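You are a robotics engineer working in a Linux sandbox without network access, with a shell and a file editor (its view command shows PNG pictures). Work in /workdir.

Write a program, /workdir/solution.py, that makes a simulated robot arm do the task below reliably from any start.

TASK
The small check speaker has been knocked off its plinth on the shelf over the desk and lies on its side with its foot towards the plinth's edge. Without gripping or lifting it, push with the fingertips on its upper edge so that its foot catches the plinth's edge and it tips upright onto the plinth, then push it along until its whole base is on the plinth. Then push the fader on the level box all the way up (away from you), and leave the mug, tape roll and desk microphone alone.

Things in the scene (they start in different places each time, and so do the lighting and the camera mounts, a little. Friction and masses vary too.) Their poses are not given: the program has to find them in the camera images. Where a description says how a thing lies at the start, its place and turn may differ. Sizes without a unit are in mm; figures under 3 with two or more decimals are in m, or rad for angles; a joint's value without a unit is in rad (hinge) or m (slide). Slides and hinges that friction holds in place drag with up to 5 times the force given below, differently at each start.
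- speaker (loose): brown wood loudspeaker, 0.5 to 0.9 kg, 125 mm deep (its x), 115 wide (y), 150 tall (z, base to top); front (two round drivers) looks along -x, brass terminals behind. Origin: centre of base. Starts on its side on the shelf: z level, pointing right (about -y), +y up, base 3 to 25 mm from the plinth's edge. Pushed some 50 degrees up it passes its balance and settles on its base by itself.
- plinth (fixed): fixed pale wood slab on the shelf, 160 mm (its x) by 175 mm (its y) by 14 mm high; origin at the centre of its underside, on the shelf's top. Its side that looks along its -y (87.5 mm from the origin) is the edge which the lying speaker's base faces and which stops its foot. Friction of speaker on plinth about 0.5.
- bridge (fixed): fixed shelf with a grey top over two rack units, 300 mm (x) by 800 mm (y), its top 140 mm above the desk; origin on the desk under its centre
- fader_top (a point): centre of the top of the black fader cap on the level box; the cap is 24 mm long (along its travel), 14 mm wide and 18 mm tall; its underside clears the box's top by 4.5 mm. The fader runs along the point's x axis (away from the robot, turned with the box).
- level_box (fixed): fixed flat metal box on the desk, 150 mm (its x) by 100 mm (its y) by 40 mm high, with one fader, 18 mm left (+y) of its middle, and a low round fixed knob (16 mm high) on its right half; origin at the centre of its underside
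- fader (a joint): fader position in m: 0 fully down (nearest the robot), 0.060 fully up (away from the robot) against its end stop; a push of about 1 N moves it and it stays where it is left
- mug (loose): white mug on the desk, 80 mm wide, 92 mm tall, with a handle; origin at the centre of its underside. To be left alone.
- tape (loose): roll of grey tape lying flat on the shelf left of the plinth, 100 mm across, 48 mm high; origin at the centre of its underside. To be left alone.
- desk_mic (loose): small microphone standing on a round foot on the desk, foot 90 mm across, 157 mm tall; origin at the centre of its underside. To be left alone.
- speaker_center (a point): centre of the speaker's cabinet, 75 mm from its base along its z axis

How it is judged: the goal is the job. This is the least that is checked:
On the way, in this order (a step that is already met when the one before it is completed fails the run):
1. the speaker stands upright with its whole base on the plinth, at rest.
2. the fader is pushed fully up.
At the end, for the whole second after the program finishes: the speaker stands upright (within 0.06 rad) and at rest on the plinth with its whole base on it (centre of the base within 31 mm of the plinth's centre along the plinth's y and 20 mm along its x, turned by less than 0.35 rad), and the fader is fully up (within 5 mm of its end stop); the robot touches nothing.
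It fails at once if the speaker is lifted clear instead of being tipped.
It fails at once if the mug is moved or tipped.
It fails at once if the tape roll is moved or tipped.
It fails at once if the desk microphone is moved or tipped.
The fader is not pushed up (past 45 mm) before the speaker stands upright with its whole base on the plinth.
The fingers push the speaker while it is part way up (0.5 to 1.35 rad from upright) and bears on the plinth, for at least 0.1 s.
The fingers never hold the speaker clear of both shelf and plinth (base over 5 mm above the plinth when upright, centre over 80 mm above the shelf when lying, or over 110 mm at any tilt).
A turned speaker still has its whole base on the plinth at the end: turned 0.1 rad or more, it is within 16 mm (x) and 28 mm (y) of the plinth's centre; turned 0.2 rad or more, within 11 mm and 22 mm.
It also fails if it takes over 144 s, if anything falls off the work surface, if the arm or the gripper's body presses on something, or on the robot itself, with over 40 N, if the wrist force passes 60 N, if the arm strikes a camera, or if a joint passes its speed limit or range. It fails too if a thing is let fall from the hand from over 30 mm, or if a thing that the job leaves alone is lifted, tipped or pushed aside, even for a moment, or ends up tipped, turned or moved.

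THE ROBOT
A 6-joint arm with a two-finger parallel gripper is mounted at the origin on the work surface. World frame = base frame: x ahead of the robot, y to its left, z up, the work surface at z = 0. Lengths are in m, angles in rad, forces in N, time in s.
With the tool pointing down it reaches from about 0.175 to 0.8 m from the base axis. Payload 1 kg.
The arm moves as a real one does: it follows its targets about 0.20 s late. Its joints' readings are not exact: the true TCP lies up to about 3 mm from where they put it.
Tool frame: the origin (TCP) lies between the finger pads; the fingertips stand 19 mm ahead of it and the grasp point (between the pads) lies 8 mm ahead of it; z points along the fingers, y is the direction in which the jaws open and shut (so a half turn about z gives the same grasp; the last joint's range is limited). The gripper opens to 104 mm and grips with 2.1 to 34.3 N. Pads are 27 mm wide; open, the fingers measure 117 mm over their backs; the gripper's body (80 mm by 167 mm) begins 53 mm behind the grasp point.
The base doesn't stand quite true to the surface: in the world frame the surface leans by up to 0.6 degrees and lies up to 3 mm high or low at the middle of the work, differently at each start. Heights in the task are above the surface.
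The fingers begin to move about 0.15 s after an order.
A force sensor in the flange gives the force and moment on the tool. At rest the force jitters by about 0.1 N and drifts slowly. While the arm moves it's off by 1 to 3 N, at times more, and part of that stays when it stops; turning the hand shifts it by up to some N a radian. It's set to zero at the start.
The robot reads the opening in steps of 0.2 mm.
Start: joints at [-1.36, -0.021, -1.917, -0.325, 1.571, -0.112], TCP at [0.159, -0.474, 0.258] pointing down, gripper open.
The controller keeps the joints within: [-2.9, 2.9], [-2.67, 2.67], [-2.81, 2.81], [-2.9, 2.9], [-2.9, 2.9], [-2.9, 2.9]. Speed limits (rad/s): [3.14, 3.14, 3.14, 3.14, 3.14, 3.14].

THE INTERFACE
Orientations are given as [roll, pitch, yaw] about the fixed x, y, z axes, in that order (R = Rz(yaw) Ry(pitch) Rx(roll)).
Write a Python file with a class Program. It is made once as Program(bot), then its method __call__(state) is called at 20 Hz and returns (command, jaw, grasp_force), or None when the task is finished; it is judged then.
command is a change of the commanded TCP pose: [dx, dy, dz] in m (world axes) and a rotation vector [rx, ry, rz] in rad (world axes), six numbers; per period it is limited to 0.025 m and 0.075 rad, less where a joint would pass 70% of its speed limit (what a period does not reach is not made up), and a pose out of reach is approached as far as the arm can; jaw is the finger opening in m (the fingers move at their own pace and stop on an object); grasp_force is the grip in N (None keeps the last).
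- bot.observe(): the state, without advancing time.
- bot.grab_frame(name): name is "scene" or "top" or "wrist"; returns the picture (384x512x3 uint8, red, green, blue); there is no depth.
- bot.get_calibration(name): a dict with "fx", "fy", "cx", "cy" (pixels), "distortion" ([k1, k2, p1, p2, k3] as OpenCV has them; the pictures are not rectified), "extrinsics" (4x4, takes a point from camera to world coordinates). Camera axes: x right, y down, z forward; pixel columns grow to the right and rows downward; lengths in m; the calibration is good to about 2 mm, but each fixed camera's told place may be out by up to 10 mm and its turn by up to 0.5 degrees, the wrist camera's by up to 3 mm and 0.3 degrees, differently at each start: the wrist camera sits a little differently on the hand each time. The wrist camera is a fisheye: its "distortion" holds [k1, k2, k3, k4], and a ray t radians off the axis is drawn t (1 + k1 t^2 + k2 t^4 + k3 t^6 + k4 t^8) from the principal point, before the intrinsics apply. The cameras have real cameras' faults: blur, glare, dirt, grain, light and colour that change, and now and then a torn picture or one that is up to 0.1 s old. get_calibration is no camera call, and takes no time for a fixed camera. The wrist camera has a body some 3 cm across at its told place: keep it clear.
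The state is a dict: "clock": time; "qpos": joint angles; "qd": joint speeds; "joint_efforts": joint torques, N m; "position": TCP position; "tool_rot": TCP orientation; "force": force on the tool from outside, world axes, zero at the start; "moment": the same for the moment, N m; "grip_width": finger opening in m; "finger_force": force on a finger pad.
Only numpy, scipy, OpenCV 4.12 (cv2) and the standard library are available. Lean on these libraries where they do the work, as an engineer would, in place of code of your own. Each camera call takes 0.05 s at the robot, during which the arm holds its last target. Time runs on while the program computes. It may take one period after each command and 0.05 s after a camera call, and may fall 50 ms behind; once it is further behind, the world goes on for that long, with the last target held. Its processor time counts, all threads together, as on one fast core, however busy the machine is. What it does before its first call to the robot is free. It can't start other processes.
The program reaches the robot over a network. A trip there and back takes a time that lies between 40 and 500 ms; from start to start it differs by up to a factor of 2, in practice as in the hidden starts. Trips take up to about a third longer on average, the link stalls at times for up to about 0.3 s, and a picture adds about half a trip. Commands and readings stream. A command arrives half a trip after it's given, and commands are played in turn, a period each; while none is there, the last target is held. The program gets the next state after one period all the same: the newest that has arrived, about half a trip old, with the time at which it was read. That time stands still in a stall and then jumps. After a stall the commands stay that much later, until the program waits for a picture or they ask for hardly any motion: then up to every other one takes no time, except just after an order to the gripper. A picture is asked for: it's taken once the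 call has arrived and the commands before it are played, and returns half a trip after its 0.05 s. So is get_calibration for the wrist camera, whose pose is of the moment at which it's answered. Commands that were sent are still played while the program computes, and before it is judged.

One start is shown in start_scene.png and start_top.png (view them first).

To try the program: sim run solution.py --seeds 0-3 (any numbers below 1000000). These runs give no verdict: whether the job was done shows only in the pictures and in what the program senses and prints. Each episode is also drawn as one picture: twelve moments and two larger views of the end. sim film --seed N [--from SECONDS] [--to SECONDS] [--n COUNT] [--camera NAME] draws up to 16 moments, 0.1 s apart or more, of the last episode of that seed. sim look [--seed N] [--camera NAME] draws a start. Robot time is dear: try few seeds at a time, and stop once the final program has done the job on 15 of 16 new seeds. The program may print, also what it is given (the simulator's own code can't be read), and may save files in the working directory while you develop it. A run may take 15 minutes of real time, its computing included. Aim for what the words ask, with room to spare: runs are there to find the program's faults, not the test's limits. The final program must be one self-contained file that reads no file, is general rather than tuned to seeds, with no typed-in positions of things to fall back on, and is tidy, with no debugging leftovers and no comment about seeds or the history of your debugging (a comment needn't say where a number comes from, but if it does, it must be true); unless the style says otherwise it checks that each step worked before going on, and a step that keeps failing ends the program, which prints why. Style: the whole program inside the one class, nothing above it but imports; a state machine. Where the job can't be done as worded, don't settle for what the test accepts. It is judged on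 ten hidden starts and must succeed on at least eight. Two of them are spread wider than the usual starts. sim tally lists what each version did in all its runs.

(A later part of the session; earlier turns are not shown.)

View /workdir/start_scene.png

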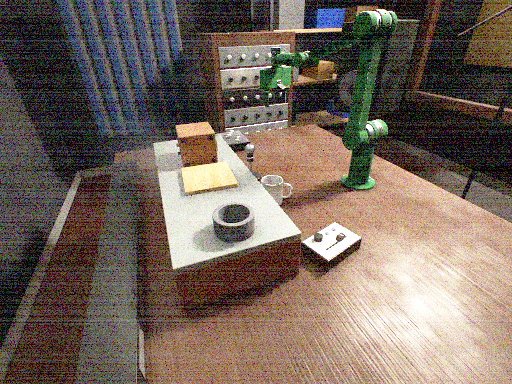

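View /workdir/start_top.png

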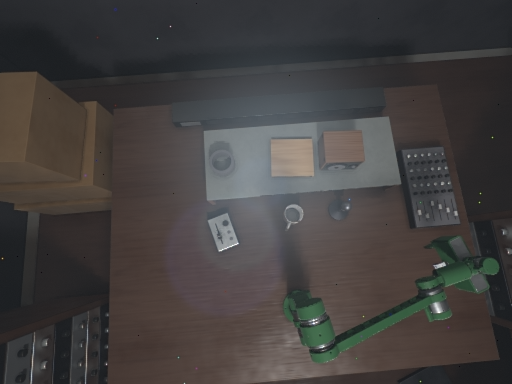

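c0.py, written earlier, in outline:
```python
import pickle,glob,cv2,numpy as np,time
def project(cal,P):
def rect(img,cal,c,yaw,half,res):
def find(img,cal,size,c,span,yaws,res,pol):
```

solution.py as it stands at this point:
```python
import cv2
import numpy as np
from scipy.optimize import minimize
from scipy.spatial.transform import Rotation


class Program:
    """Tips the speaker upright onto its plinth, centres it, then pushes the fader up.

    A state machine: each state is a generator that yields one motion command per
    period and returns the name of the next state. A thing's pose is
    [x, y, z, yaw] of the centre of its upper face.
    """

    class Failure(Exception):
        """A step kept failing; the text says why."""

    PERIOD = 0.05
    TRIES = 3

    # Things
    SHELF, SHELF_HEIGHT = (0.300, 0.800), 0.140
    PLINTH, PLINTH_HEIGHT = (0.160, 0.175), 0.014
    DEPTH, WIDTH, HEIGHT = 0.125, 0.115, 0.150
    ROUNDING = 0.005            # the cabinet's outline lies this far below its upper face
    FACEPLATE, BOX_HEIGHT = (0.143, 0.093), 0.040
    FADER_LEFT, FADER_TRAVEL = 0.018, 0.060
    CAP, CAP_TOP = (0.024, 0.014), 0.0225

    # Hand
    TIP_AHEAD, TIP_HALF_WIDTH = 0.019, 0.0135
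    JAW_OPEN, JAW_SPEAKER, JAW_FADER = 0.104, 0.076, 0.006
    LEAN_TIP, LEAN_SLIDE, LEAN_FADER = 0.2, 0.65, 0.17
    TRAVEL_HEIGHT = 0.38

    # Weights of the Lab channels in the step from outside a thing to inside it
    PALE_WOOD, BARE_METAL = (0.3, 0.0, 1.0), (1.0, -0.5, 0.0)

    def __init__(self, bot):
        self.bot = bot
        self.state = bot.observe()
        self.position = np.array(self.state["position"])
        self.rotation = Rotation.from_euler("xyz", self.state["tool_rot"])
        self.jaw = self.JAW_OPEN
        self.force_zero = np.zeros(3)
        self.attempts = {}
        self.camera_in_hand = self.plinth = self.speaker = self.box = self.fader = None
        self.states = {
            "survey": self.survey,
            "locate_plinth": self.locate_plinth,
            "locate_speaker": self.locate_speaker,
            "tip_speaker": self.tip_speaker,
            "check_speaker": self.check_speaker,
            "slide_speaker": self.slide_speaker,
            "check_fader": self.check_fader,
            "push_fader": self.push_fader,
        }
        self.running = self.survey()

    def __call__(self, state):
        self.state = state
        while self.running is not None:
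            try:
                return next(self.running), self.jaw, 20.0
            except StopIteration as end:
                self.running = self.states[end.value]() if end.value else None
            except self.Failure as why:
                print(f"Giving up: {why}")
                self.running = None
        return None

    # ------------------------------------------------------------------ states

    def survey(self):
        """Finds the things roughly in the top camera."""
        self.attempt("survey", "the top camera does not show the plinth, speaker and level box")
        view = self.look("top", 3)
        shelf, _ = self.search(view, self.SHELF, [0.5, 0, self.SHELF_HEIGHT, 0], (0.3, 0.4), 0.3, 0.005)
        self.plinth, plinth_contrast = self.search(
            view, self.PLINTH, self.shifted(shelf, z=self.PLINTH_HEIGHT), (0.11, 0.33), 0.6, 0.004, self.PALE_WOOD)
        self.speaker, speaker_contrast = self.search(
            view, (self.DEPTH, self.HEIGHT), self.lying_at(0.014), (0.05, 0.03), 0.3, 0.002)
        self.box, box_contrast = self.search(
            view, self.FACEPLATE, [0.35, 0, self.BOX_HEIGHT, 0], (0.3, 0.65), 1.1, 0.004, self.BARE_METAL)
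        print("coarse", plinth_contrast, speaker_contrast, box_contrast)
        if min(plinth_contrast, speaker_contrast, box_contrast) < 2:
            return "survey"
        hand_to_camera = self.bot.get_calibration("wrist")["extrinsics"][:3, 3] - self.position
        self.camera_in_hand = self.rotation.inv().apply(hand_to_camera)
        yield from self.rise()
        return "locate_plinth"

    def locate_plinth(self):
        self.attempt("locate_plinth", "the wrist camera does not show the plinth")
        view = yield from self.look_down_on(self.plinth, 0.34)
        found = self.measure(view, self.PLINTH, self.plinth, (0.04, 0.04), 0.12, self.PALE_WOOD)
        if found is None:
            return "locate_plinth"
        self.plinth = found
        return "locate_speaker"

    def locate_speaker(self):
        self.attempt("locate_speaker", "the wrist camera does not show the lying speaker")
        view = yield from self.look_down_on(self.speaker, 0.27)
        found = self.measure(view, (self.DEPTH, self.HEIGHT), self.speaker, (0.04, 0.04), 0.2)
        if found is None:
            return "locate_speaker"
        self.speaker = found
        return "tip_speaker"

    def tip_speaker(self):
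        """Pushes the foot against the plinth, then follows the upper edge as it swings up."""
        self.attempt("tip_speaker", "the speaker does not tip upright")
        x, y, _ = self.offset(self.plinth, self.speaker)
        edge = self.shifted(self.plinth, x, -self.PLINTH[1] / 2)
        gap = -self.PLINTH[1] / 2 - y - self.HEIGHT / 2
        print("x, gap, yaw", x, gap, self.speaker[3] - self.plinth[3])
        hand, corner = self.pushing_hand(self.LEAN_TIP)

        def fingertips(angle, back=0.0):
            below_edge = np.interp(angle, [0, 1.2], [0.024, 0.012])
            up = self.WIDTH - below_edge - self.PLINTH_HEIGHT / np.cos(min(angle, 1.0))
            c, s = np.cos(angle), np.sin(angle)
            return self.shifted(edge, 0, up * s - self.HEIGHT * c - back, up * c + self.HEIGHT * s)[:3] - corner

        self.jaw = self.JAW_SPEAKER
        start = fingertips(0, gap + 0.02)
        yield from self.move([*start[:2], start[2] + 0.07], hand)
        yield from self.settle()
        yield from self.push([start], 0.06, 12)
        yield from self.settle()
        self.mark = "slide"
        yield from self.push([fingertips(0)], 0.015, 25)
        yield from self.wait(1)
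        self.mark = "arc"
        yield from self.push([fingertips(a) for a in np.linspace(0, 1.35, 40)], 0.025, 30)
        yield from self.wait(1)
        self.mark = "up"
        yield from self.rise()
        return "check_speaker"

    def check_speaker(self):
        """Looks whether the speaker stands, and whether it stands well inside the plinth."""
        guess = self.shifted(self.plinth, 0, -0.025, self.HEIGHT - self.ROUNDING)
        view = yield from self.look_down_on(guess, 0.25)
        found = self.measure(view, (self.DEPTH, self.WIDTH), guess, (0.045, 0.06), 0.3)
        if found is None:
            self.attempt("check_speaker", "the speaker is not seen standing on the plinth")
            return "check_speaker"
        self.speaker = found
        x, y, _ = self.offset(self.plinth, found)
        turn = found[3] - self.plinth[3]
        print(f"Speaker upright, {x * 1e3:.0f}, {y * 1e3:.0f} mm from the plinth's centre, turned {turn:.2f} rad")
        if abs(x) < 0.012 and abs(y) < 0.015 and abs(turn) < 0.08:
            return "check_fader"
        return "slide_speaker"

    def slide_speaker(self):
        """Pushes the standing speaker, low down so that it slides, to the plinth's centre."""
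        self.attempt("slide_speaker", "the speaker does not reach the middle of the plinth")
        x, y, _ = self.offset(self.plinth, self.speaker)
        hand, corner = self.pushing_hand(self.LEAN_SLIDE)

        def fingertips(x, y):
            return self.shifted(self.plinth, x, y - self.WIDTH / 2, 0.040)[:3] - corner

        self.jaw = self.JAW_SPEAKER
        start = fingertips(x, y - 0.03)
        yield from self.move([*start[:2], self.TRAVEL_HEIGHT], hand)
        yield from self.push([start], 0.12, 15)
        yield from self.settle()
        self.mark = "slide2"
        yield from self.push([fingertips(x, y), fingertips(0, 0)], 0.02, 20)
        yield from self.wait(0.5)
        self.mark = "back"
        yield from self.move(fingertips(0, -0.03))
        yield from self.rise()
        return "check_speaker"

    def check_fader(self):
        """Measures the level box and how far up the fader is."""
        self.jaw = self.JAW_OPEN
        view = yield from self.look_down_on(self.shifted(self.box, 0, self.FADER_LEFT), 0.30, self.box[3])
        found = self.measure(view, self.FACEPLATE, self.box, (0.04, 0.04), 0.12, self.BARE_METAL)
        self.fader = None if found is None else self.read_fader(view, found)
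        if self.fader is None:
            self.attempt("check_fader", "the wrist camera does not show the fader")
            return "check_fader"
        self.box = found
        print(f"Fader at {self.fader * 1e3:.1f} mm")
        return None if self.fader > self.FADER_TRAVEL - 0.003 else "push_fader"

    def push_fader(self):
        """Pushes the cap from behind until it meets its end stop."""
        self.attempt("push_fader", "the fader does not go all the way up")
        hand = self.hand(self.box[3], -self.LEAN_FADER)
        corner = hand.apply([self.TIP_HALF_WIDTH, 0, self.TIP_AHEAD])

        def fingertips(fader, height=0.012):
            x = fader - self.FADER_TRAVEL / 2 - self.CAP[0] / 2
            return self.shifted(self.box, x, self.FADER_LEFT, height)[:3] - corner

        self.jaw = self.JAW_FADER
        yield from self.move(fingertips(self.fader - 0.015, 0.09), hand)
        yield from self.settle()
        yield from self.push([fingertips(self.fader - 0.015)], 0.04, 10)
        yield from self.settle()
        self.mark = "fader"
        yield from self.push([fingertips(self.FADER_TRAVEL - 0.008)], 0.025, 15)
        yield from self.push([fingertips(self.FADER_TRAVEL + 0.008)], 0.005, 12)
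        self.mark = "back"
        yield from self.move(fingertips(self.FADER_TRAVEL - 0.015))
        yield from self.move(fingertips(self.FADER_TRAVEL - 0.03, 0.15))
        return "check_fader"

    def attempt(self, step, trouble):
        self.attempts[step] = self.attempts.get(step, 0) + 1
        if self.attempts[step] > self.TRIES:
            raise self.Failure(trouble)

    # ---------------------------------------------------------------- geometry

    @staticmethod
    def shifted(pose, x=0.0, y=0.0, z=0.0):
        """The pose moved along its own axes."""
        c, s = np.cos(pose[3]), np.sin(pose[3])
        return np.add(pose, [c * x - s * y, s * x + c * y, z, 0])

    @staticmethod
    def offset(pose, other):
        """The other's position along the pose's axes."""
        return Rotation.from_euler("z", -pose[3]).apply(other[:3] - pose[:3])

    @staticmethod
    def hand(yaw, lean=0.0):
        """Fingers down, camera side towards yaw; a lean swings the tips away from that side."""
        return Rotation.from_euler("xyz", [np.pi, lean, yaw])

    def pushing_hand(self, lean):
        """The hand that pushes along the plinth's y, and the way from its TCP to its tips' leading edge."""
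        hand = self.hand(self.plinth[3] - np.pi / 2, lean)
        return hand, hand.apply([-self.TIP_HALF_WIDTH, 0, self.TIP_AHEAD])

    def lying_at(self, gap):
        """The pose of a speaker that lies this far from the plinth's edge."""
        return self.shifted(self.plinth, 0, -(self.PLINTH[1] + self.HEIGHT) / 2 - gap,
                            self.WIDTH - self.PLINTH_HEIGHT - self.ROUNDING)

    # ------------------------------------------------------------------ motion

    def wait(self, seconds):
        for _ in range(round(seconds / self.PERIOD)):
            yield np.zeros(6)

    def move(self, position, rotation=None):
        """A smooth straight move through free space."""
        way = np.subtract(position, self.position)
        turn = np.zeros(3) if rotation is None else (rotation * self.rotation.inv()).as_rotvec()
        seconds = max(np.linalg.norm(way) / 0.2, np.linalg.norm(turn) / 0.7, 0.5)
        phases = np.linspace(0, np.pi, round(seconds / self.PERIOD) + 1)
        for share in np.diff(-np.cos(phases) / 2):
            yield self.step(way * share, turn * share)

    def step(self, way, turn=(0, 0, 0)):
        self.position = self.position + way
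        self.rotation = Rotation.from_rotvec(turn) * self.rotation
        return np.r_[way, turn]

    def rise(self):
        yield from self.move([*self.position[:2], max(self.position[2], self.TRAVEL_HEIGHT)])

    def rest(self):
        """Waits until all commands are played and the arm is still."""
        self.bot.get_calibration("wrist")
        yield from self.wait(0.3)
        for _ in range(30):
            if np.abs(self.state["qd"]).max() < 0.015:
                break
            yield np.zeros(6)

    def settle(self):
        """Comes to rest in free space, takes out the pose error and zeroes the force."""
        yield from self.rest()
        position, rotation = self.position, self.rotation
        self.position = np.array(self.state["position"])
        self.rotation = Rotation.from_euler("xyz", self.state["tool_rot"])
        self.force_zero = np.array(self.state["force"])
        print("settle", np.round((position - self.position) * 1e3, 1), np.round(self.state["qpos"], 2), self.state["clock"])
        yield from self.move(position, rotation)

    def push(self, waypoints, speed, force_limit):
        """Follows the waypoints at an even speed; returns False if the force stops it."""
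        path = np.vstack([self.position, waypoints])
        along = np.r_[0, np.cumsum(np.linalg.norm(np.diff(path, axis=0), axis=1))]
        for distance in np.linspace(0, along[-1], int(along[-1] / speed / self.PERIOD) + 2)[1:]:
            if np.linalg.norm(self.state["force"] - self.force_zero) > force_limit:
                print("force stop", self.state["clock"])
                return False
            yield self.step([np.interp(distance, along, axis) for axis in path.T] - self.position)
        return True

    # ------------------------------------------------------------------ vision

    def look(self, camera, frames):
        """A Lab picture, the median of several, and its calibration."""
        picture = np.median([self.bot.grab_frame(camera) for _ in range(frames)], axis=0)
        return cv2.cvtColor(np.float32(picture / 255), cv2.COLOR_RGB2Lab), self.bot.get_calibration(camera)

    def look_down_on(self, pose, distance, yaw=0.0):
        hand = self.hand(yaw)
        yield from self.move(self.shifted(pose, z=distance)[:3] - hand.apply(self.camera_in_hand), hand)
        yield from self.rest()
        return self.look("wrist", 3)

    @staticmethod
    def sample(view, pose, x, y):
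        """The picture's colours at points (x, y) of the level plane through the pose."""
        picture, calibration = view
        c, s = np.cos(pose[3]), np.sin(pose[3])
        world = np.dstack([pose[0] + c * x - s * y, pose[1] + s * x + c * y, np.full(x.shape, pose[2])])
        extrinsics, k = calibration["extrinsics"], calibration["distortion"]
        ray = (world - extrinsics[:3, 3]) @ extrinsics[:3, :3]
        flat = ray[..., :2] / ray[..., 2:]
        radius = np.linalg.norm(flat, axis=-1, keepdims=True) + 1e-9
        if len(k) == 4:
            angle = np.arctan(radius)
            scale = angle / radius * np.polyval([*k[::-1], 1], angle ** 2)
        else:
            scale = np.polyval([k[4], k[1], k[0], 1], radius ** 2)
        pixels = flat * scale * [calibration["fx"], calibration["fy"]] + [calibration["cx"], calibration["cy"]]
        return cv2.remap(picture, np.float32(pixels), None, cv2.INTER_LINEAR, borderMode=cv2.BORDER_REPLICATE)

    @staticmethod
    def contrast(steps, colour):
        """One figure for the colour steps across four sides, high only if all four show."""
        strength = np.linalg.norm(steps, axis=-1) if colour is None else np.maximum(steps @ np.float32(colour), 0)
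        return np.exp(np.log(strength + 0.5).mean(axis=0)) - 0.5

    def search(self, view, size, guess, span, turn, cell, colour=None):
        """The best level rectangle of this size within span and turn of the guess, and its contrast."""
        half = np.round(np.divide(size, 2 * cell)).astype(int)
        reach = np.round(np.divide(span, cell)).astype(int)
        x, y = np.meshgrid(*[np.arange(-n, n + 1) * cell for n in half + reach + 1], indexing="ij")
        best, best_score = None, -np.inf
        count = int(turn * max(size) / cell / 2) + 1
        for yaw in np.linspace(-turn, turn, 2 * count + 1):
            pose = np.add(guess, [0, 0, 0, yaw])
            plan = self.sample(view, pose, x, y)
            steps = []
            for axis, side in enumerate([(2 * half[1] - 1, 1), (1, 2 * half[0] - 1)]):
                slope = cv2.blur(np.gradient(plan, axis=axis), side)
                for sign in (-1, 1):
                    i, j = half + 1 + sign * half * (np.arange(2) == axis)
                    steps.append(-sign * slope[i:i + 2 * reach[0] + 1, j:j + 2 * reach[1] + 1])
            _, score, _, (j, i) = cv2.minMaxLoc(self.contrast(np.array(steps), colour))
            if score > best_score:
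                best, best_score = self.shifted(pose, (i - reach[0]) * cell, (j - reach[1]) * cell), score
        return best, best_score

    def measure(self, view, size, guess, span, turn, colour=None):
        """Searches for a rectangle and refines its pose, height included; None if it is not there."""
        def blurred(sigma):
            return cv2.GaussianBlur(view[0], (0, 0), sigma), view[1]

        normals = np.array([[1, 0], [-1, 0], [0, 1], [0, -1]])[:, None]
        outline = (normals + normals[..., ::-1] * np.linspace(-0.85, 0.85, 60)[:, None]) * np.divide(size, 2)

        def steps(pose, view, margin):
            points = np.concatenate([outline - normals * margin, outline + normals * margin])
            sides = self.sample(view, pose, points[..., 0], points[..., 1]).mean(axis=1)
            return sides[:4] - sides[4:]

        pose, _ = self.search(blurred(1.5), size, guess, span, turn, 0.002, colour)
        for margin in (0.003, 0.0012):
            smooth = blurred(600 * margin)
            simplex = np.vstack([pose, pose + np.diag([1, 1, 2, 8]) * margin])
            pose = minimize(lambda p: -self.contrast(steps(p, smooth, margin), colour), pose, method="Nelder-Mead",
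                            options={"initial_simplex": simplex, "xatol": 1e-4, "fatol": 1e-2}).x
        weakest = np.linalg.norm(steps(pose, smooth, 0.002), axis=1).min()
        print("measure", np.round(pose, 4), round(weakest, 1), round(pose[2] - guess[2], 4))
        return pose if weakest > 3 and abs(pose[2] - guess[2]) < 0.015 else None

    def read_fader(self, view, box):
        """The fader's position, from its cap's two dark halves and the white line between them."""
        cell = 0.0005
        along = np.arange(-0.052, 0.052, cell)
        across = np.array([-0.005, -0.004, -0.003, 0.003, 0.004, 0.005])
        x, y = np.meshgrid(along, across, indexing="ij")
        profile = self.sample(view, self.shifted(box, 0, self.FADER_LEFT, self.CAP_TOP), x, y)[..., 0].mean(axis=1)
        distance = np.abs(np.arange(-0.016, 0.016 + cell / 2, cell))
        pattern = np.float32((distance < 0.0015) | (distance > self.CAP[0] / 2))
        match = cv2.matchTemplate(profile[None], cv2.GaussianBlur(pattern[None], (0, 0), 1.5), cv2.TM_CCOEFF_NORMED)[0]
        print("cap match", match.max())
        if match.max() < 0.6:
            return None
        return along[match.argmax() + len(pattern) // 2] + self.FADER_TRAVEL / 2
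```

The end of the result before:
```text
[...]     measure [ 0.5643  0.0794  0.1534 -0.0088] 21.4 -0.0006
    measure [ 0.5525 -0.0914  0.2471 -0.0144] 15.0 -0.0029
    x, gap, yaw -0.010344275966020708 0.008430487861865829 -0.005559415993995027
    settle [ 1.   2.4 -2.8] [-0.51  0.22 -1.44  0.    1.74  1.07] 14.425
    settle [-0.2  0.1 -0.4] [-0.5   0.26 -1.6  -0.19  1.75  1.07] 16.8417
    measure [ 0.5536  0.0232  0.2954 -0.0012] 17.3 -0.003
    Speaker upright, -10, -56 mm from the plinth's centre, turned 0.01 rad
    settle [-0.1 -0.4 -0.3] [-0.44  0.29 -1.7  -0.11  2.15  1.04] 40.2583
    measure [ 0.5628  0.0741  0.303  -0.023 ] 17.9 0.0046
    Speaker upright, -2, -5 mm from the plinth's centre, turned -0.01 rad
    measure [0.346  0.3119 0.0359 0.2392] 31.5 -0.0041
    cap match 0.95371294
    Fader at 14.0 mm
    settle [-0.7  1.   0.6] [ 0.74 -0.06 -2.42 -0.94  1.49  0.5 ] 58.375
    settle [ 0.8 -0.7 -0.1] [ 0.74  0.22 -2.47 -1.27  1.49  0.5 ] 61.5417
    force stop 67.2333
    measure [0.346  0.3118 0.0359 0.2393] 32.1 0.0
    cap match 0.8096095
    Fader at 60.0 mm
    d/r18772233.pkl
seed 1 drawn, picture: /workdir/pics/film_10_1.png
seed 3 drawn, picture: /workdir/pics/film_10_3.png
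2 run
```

```bash
cd /workdir; cat > pl.py <<'E'
import pickle,sys,numpy as np,cv2
from scipy.spatial.transform import Rotation as R
rows=[]
for f in sys.argv[1:]:
    D=pickle.load(open(f,'rb'));L=D['log'];r=[]
    for name,ref in(('tip_speaker',D['plinth']),('slide_speaker',D['plinth']),('push_fader',D['box'])):
        im=np.full((300,660,3),255,'u1');S=[l for l in L if l[0]==name]
        if S:
            Z=R.from_euler('z',-ref[3]);t=np.array([l[2]['clock'] for l in S]);t=t-t[0]
            F=Z.apply([l[2]['force']-l[4] for l in S]);P=Z.apply([l[2]['position']-ref[:3] for l in S])
            X=t/t[-1]*650
            for v in range(-30,21,5):cv2.line(im,(0,120-v*5),(660,120-v*5),(200,200,200) if v else(0,0,0));cv2.putText(im,str(v),(0,120-v*5),0,.35,(0,0,0))
            for k in range(0,int(t[-1])+1,2):cv2.putText(im,str(k),(int(k/t[-1]*650),295),0,.35,(0,0,0))
            for k,c in enumerate([(0,0,255),(0,160,0),(255,0,0)]):cv2.polylines(im,[np.int32(np.c_[X,120-F[:,k]*5])],False,c)
            for i in range(1,len(S)):
                if S[i][1]!=S[i-1][1]:cv2.line(im,(int(X[i]),0),(int(X[i]),300),(150,150,150));cv2.putText(im,S[i][1],(int(X[i]),12),0,.4,(0,0,0))
            cv2.putText(im,f[3:-4]+' t0=%.1f'%S[0][2]['clock'],(30,280),0,.4,(0,0,0))
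        r.append(im)
    rows.append(np.hstack(r))
cv2.imwrite('o.png',np.vstack(rows))
E
cat > vw.py <<'E'
import pickle,sys,numpy as np,cv2
rows=[]
for f in sys.argv[1:]:
    V=[v[1] for v in pickle.load(open(f,'rb'))['views']][1:7];V+=[V[0]*0]*(6-len(V))
    rows.append(np.hstack([v[:280,96:416] for v in V]))
cv2.imwrite('o2.png',np.vstack(rows)[...,::-1])
E
python3 pl.py d/r*.pkl; python3 vw.py d/r*.pkl; sim film --seed 3 --from 18 --to 48 --n 16
```

View /workdir/o.png

View /workdir/o2.png

View /workdir/pics/film_10_3.png

```text
picture: /workdir/pics/part_0_3.png
```

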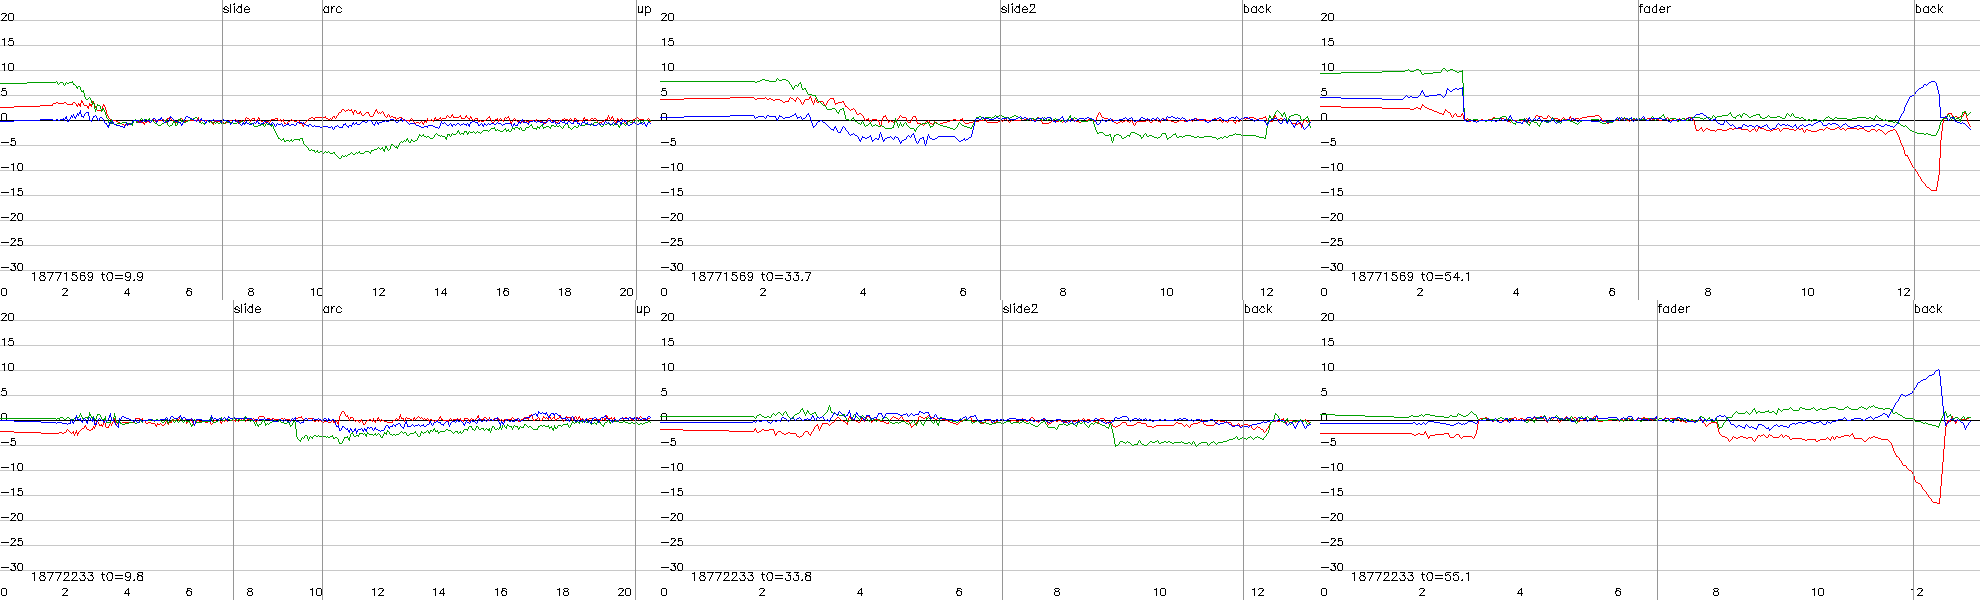

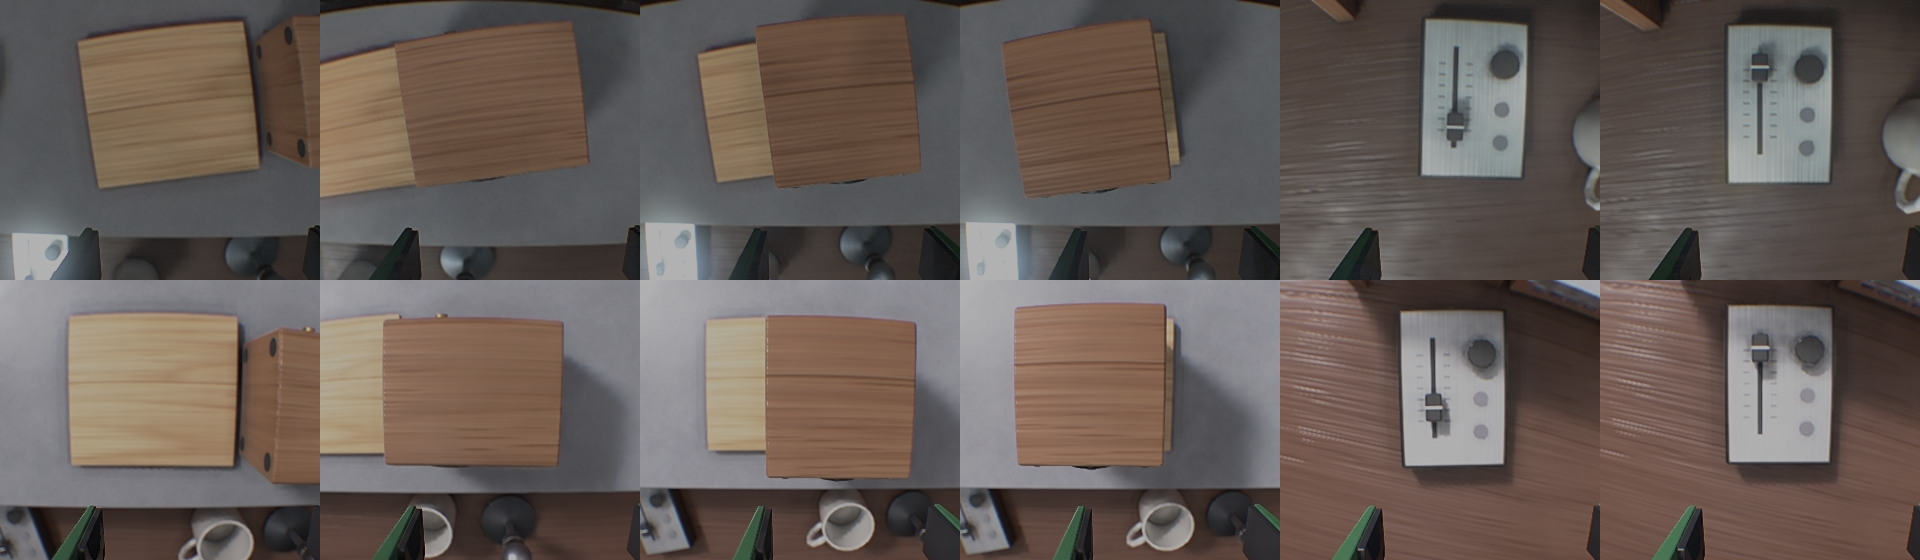

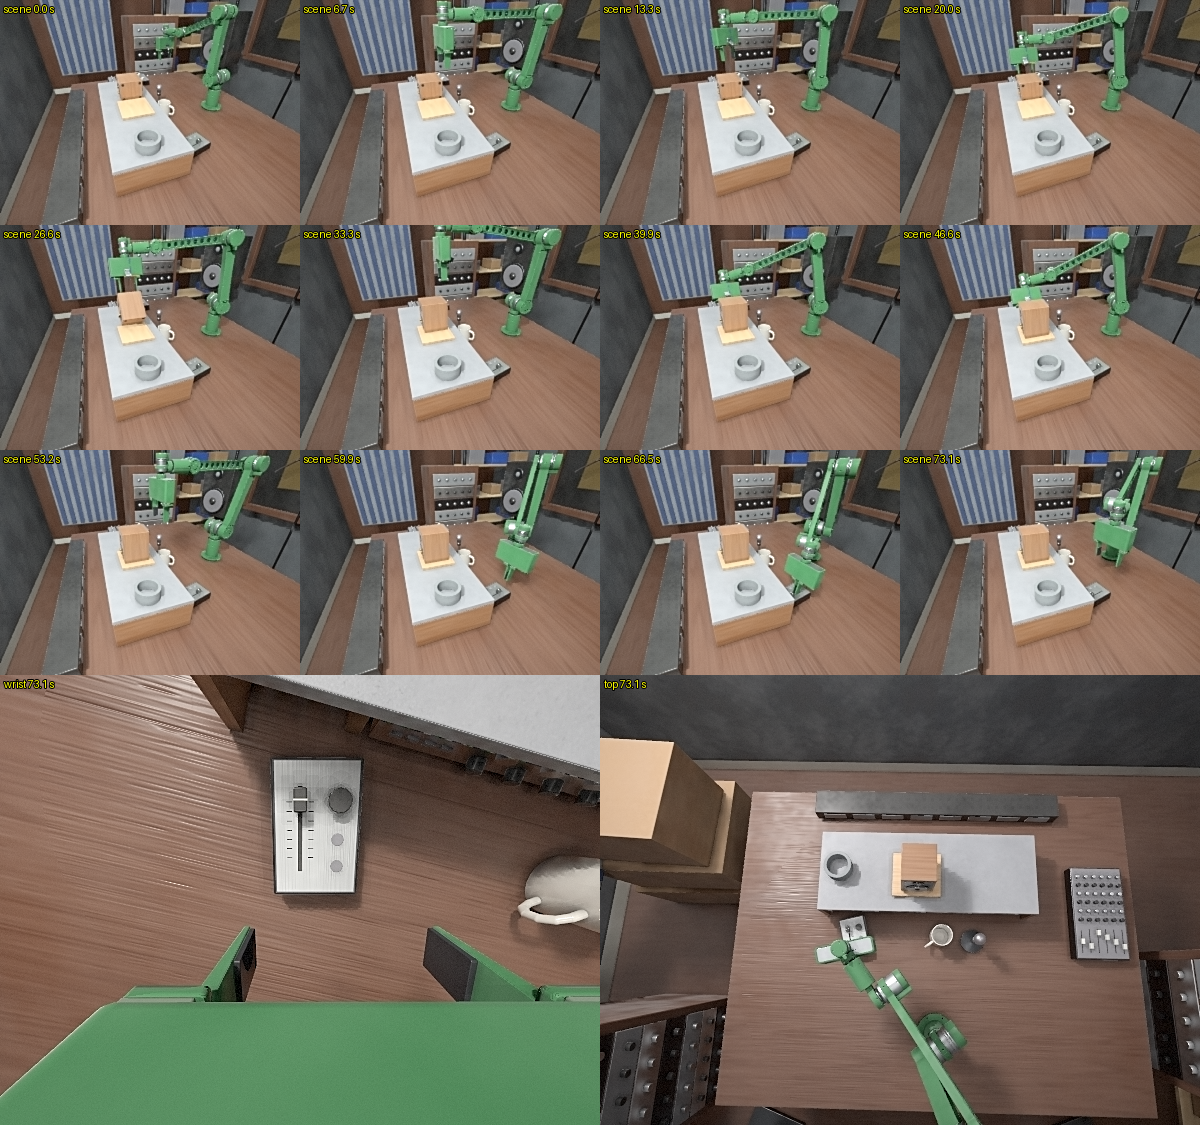

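View /workdir/pics/part_0_3.png

```bash
cd /workdir; sim film --seed 1 --from 18 --to 30 --n 16 --camera wrist; sim film --seed 1 --from 25.5 --to 30 --n 16; sim film --seed 1 --camera side
```

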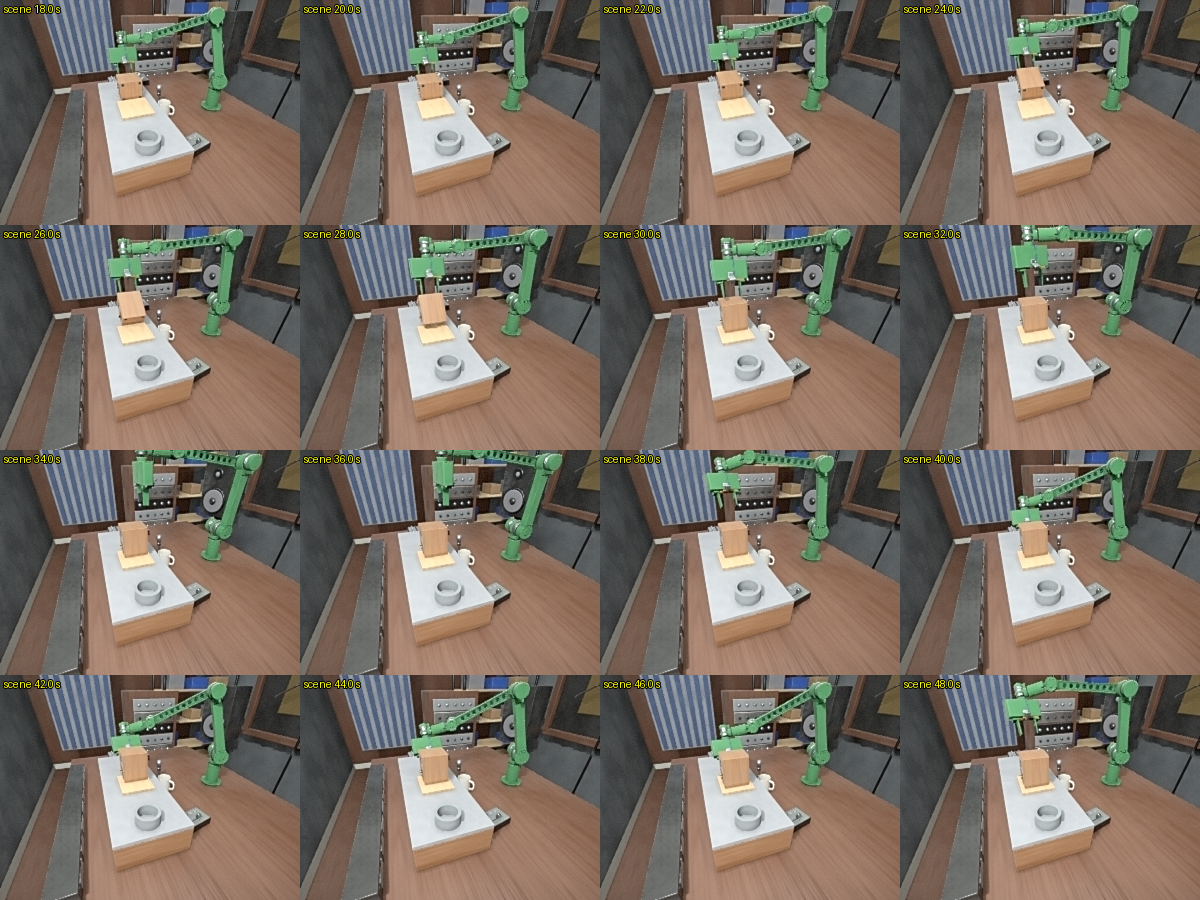

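```text
picture: /workdir/pics/part_1_1.png
picture: /workdir/pics/part_2_1.png
refused: cameras: scene, top, wrist
```

View /workdir/pics/part_1_1.png

View /workdir/pics/part_2_1.png

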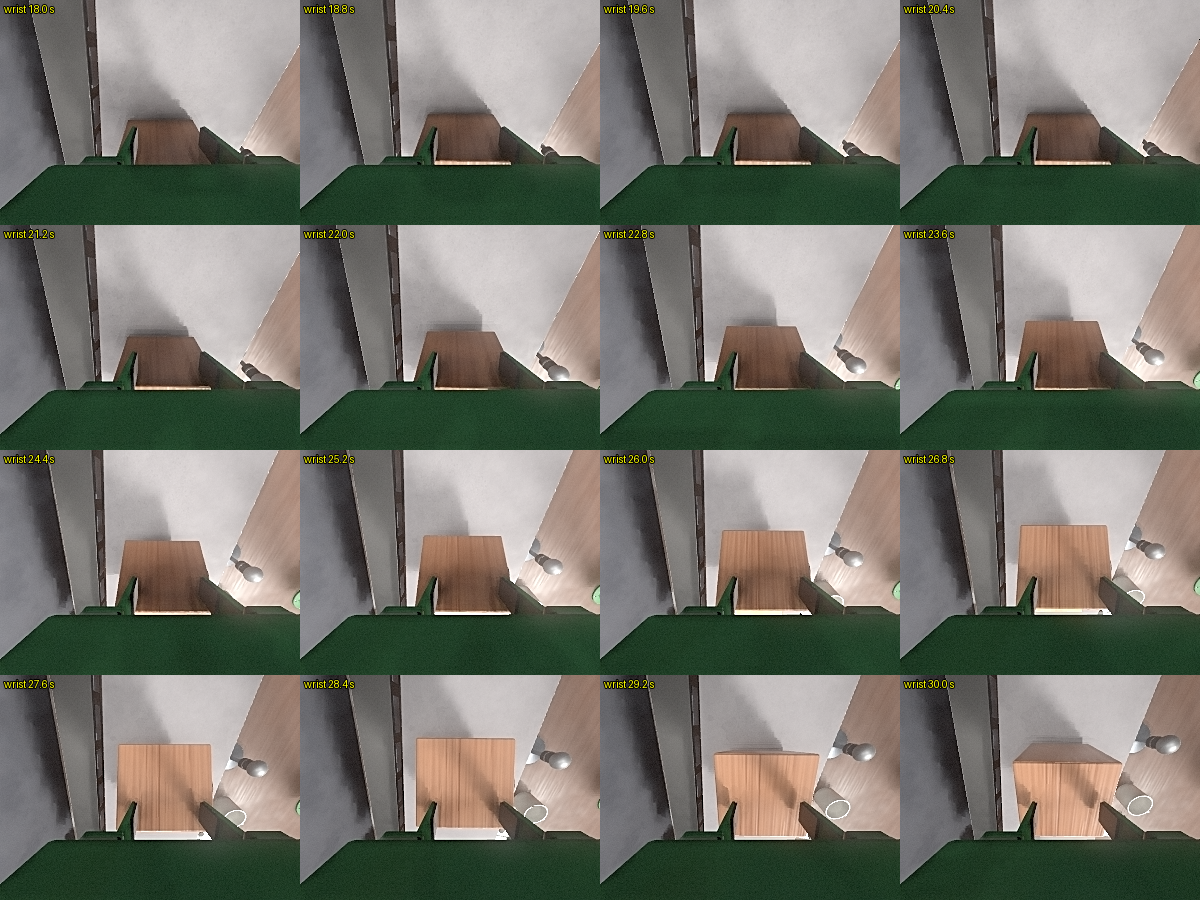

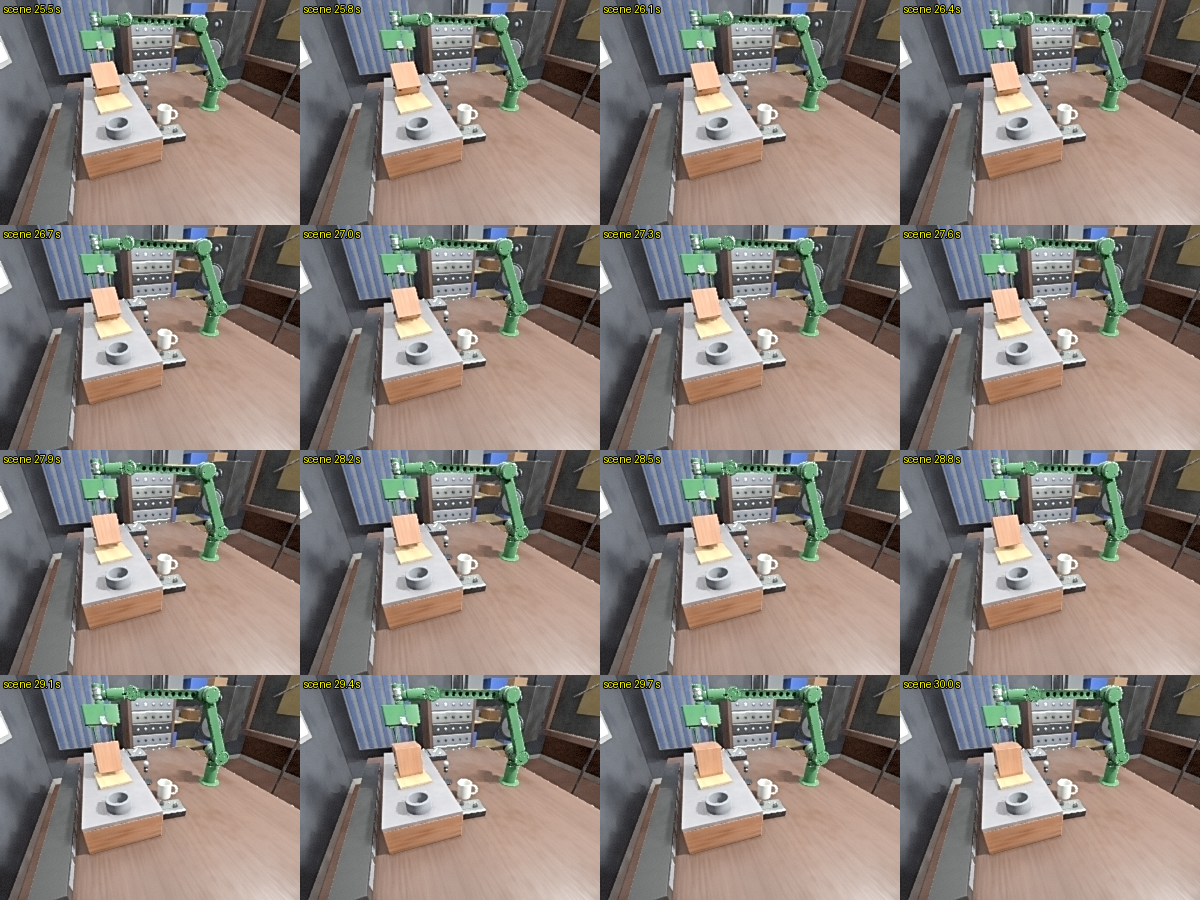

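```bash
cd /workdir; cat > p2.py <<'E'
import pickle,time
class Program:
    def __init__(s,bot):
        pickle.dump(dict(top=[bot.grab_frame('top') for i in range(3)],top_c=bot.get_calibration('top')),open('d/t%d.pkl'%(time.time()*1e4%1e9),'wb'))
    def __call__(s,st): return None
E
sim run p2.py --seeds 10-33 | grep -c ran
cat > c2.py <<'E'
import pickle,glob,numpy as np,cv2
from solution import Program
from c0 import draw
class B:
    def __init__(s,D):s.D=D;s.i=0
    def observe(s):return dict(position=np.zeros(3),tool_rot=np.zeros(3))
    def grab_frame(s,n):s.i+=1;return s.D['top'][s.i%3]
    def get_calibration(s,n):return s.D['top_c']
T=[]
for f in sorted(glob.glob('d/t*.pkl')):
    D=pickle.load(open(f,'rb'));P=Program(B(D));next(P.running)
    print('   ',np.round(P.plinth,3),np.round(P.offset(P.plinth,P.speaker),3),round(P.speaker[3]-P.plinth[3],2),np.round(P.box,3))
    im=cv2.resize(D['top'][0],None,fx=1.25,fy=1.25)
    for s,r in zip([(.16,.175),(.125,.15),(.143,.093)],[P.plinth,P.speaker,P.box]):draw(im,D['top_c'],s,r[:3],r[3],1.25)
    T.append(im[110:360,200:530])
cv2.imwrite('o2.png',np.vstack([np.hstack(T[i:i+6]) for i in range(0,24,6)])[...,::-1])
E
python3 c2.py
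cat > kin.py <<'E'
import pickle,glob,numpy as np
from scipy.spatial.transform import Rotation as R
from scipy.optimize import least_squares
S=[l[2] for f in glob.glob('d/r*.pkl')[:2] for l in pickle.load(open(f,'rb'))['log'][::10]]
Q=np.array([s['qpos'] for s in S]);P=np.array([s['position'] for s in S]);Z=R.from_euler('xyz',[s['tool_rot'] for s in S]).apply([0,0,1])
def A(q,z):
    q1,q2,q3,q4=q[:4];e=np.array([np.cos(q1),np.sin(q1),0]);n=np.array([-e[1],e[0],0]);k=np.array([0,0,1.]);c=[k,e,n,z]
    for a in(q2,q2-q3,q2-q3+q4):c+=[e*np.sin(a)+k*np.cos(a),e*np.cos(a)-k*np.sin(a)]
    return np.array(c).T
M=np.vstack([A(q,z) for q,z in zip(Q,Z)]);x=np.linalg.lstsq(M,P.ravel(),rcond=None)[0];print(np.round(x,4),np.abs(M@x-P.ravel()).max())
E
python3 kin.py
```

View /workdir/o2.png

```text
24
coarse 8.845671653747559 7.833310127258301 27.59898567199707
    [0.53  0.135 0.154 0.043] [-0.008 -0.17   0.096] 0.0 [0.314 0.335 0.04  0.385]
coarse 6.848117828369141 3.4957354068756104 14.692460060119629
    [0.646 0.124 0.154 0.043] [-0.012 -0.164  0.096] -0.03 [ 0.421  0.158  0.04  -0.33 ]
coarse 3.76638126373291 6.112130641937256 15.472318649291992
    [ 0.571 -0.003  0.154 -0.171] [-0.008 -0.168  0.096] 0.0 [0.33  0.289 0.04  0.165]
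coarse 8.739267349243164 6.470040798187256 26.07291030883789
    [0.535 0.009 0.154 0.086] [ 0.01  -0.179  0.096] 0.0 [0.465 0.431 0.04  0.275]
coarse 8.998893737792969 5.88071870803833 19.77585792541504
    [0.572 0.184 0.154 0.098] [ 0.008 -0.178  0.096] 0.02 [0.332 0.315 0.04  0.275]
coarse 9.328058242797852 8.388202667236328 24.821483612060547
    [0.584 0.156 0.154 0.129] [ 0.014 -0.186  0.096] 0.0 [ 0.367  0.304  0.04  -0.055]
coarse 8.908249855041504 5.945432186126709 28.263851165771484
    [0.55  0.167 0.154 0.086] [-0.002 -0.183  0.096] 0.02 [ 0.34   0.307  0.04  -0.11 ]
coarse 10.501765251159668 7.359190940856934 24.15117645263672
    [ 0.581  0.157  0.154 -0.055] [ 0.006 -0.166  0.096] 0.02 [0.299 0.332 0.04  0.165]
coarse 4.9666571617126465 5.885523796081543 20.344528198242188
    [0.573 0.256 0.154 0.043] [ 0.004 -0.176  0.096] 0.02 [0.327 0.323 0.04  0.385]
coarse 8.856048583984375 6.515143394470215 22.071590423583984
    [0.616 0.013 0.154 0.129] [ 0.002 -0.181  0.096] 0.0 [0.389 0.374 0.04  0.22 ]
coarse 7.508492469787598 6.404288291931152 28.94072914123535
    [ 0.623  0.134  0.154 -0.055] [-0.004 -0.17   0.096] 0.0 [ 0.388  0.378  0.04  -0.11 ]
coarse 9.814977645874023 6.273793697357178 21.228178024291992
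    [ 0.571  0.12   0.154 -0.159] [ 0.012 -0.174  0.096] 0.0 [ 0.353  0.286  0.04  -0.22 ]
coarse 10.78772258758545 5.946911334991455 25.682252883911133
    [0.649 0.038 0.154 0.129] [ 0.012 -0.186  0.096] 0.0 [ 0.393  0.336  0.04  -0.33 ]
coarse 10.631522178649902 5.943271636962891 26.658729553222656
    [ 0.529  0.11   0.154 -0.141] [-0.004 -0.173  0.096] 0.0 [0.317 0.294 0.04  0.275]
coarse 11.238879203796387 5.15032434463501 32.0107307434082
    [0.594 0.158 0.154 0.171] [-0.012 -0.171  0.096] 0.0 [0.318 0.345 0.04  0.22 ]
coarse 8.010637283325195 5.173727512359619 21.767122268676758
    [0.577 0.042 0.154 0.226] [ 0.006 -0.187  0.096] -0.03 [0.318 0.325 0.04  0.22 ]
coarse 11.457301139831543 6.885126113891602 23.604169845581055
    [0.612 0.086 0.154 0.031] [-0.004 -0.177  0.096] 0.02 [0.318 0.312 0.04  0.44 ]
coarse 9.760346412658691 6.992109775543213 22.596981048583984
    [ 0.613  0.089  0.154 -0.171] [-0.01  -0.182  0.096] -0.03 [ 0.37   0.287  0.04  -0.055]
coarse 7.428157806396484 4.940608501434326 16.203332901000977
    [ 0.572 -0.012  0.154  0.183] [ 0.006 -0.179  0.096] -0.03 [ 0.382  0.218  0.04  -0.165]
coarse 10.83360481262207 5.909040927886963 28.794952392578125
    [ 0.57   0.065  0.154 -0.043] [ 0.    -0.182  0.096] 0.02 [0.329 0.344 0.04  0.33 ]
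coarse 10.414798736572266 7.844443321228027 24.848024368286133
    [ 0.536  0.091  0.154 -0.074] [-0.008 -0.178  0.096] 0.0 [0.3   0.31  0.04  0.275]
coarse 5.521476745605469 5.535980224609375 18.49234962463379
    [ 0.637  0.192  0.154 -0.183] [-0.006 -0.172  0.096] 0.0 [ 0.379  0.243  0.04  -0.055]
coarse 4.919952392578125 2.5736536979675293 14.193967819213867
    [0.573 0.154 0.154 0.171] [ 0.008 -0.168  0.096] 0.0 [ 0.333  0.32   0.04  -0.11 ]
coarse 10.744278907775879 6.897097587585449 24.826433181762695
    [0.562 0.116 0.154 0.129] [-0.002 -0.184  0.096] -0.05 [ 0.316  0.326  0.04  -0.055]
[ 0.208  -0.      0.0558  0.1868  0.3523  0.      0.3626 -0.      0.1605
  0.    ] 8.326672684688674e-16
```

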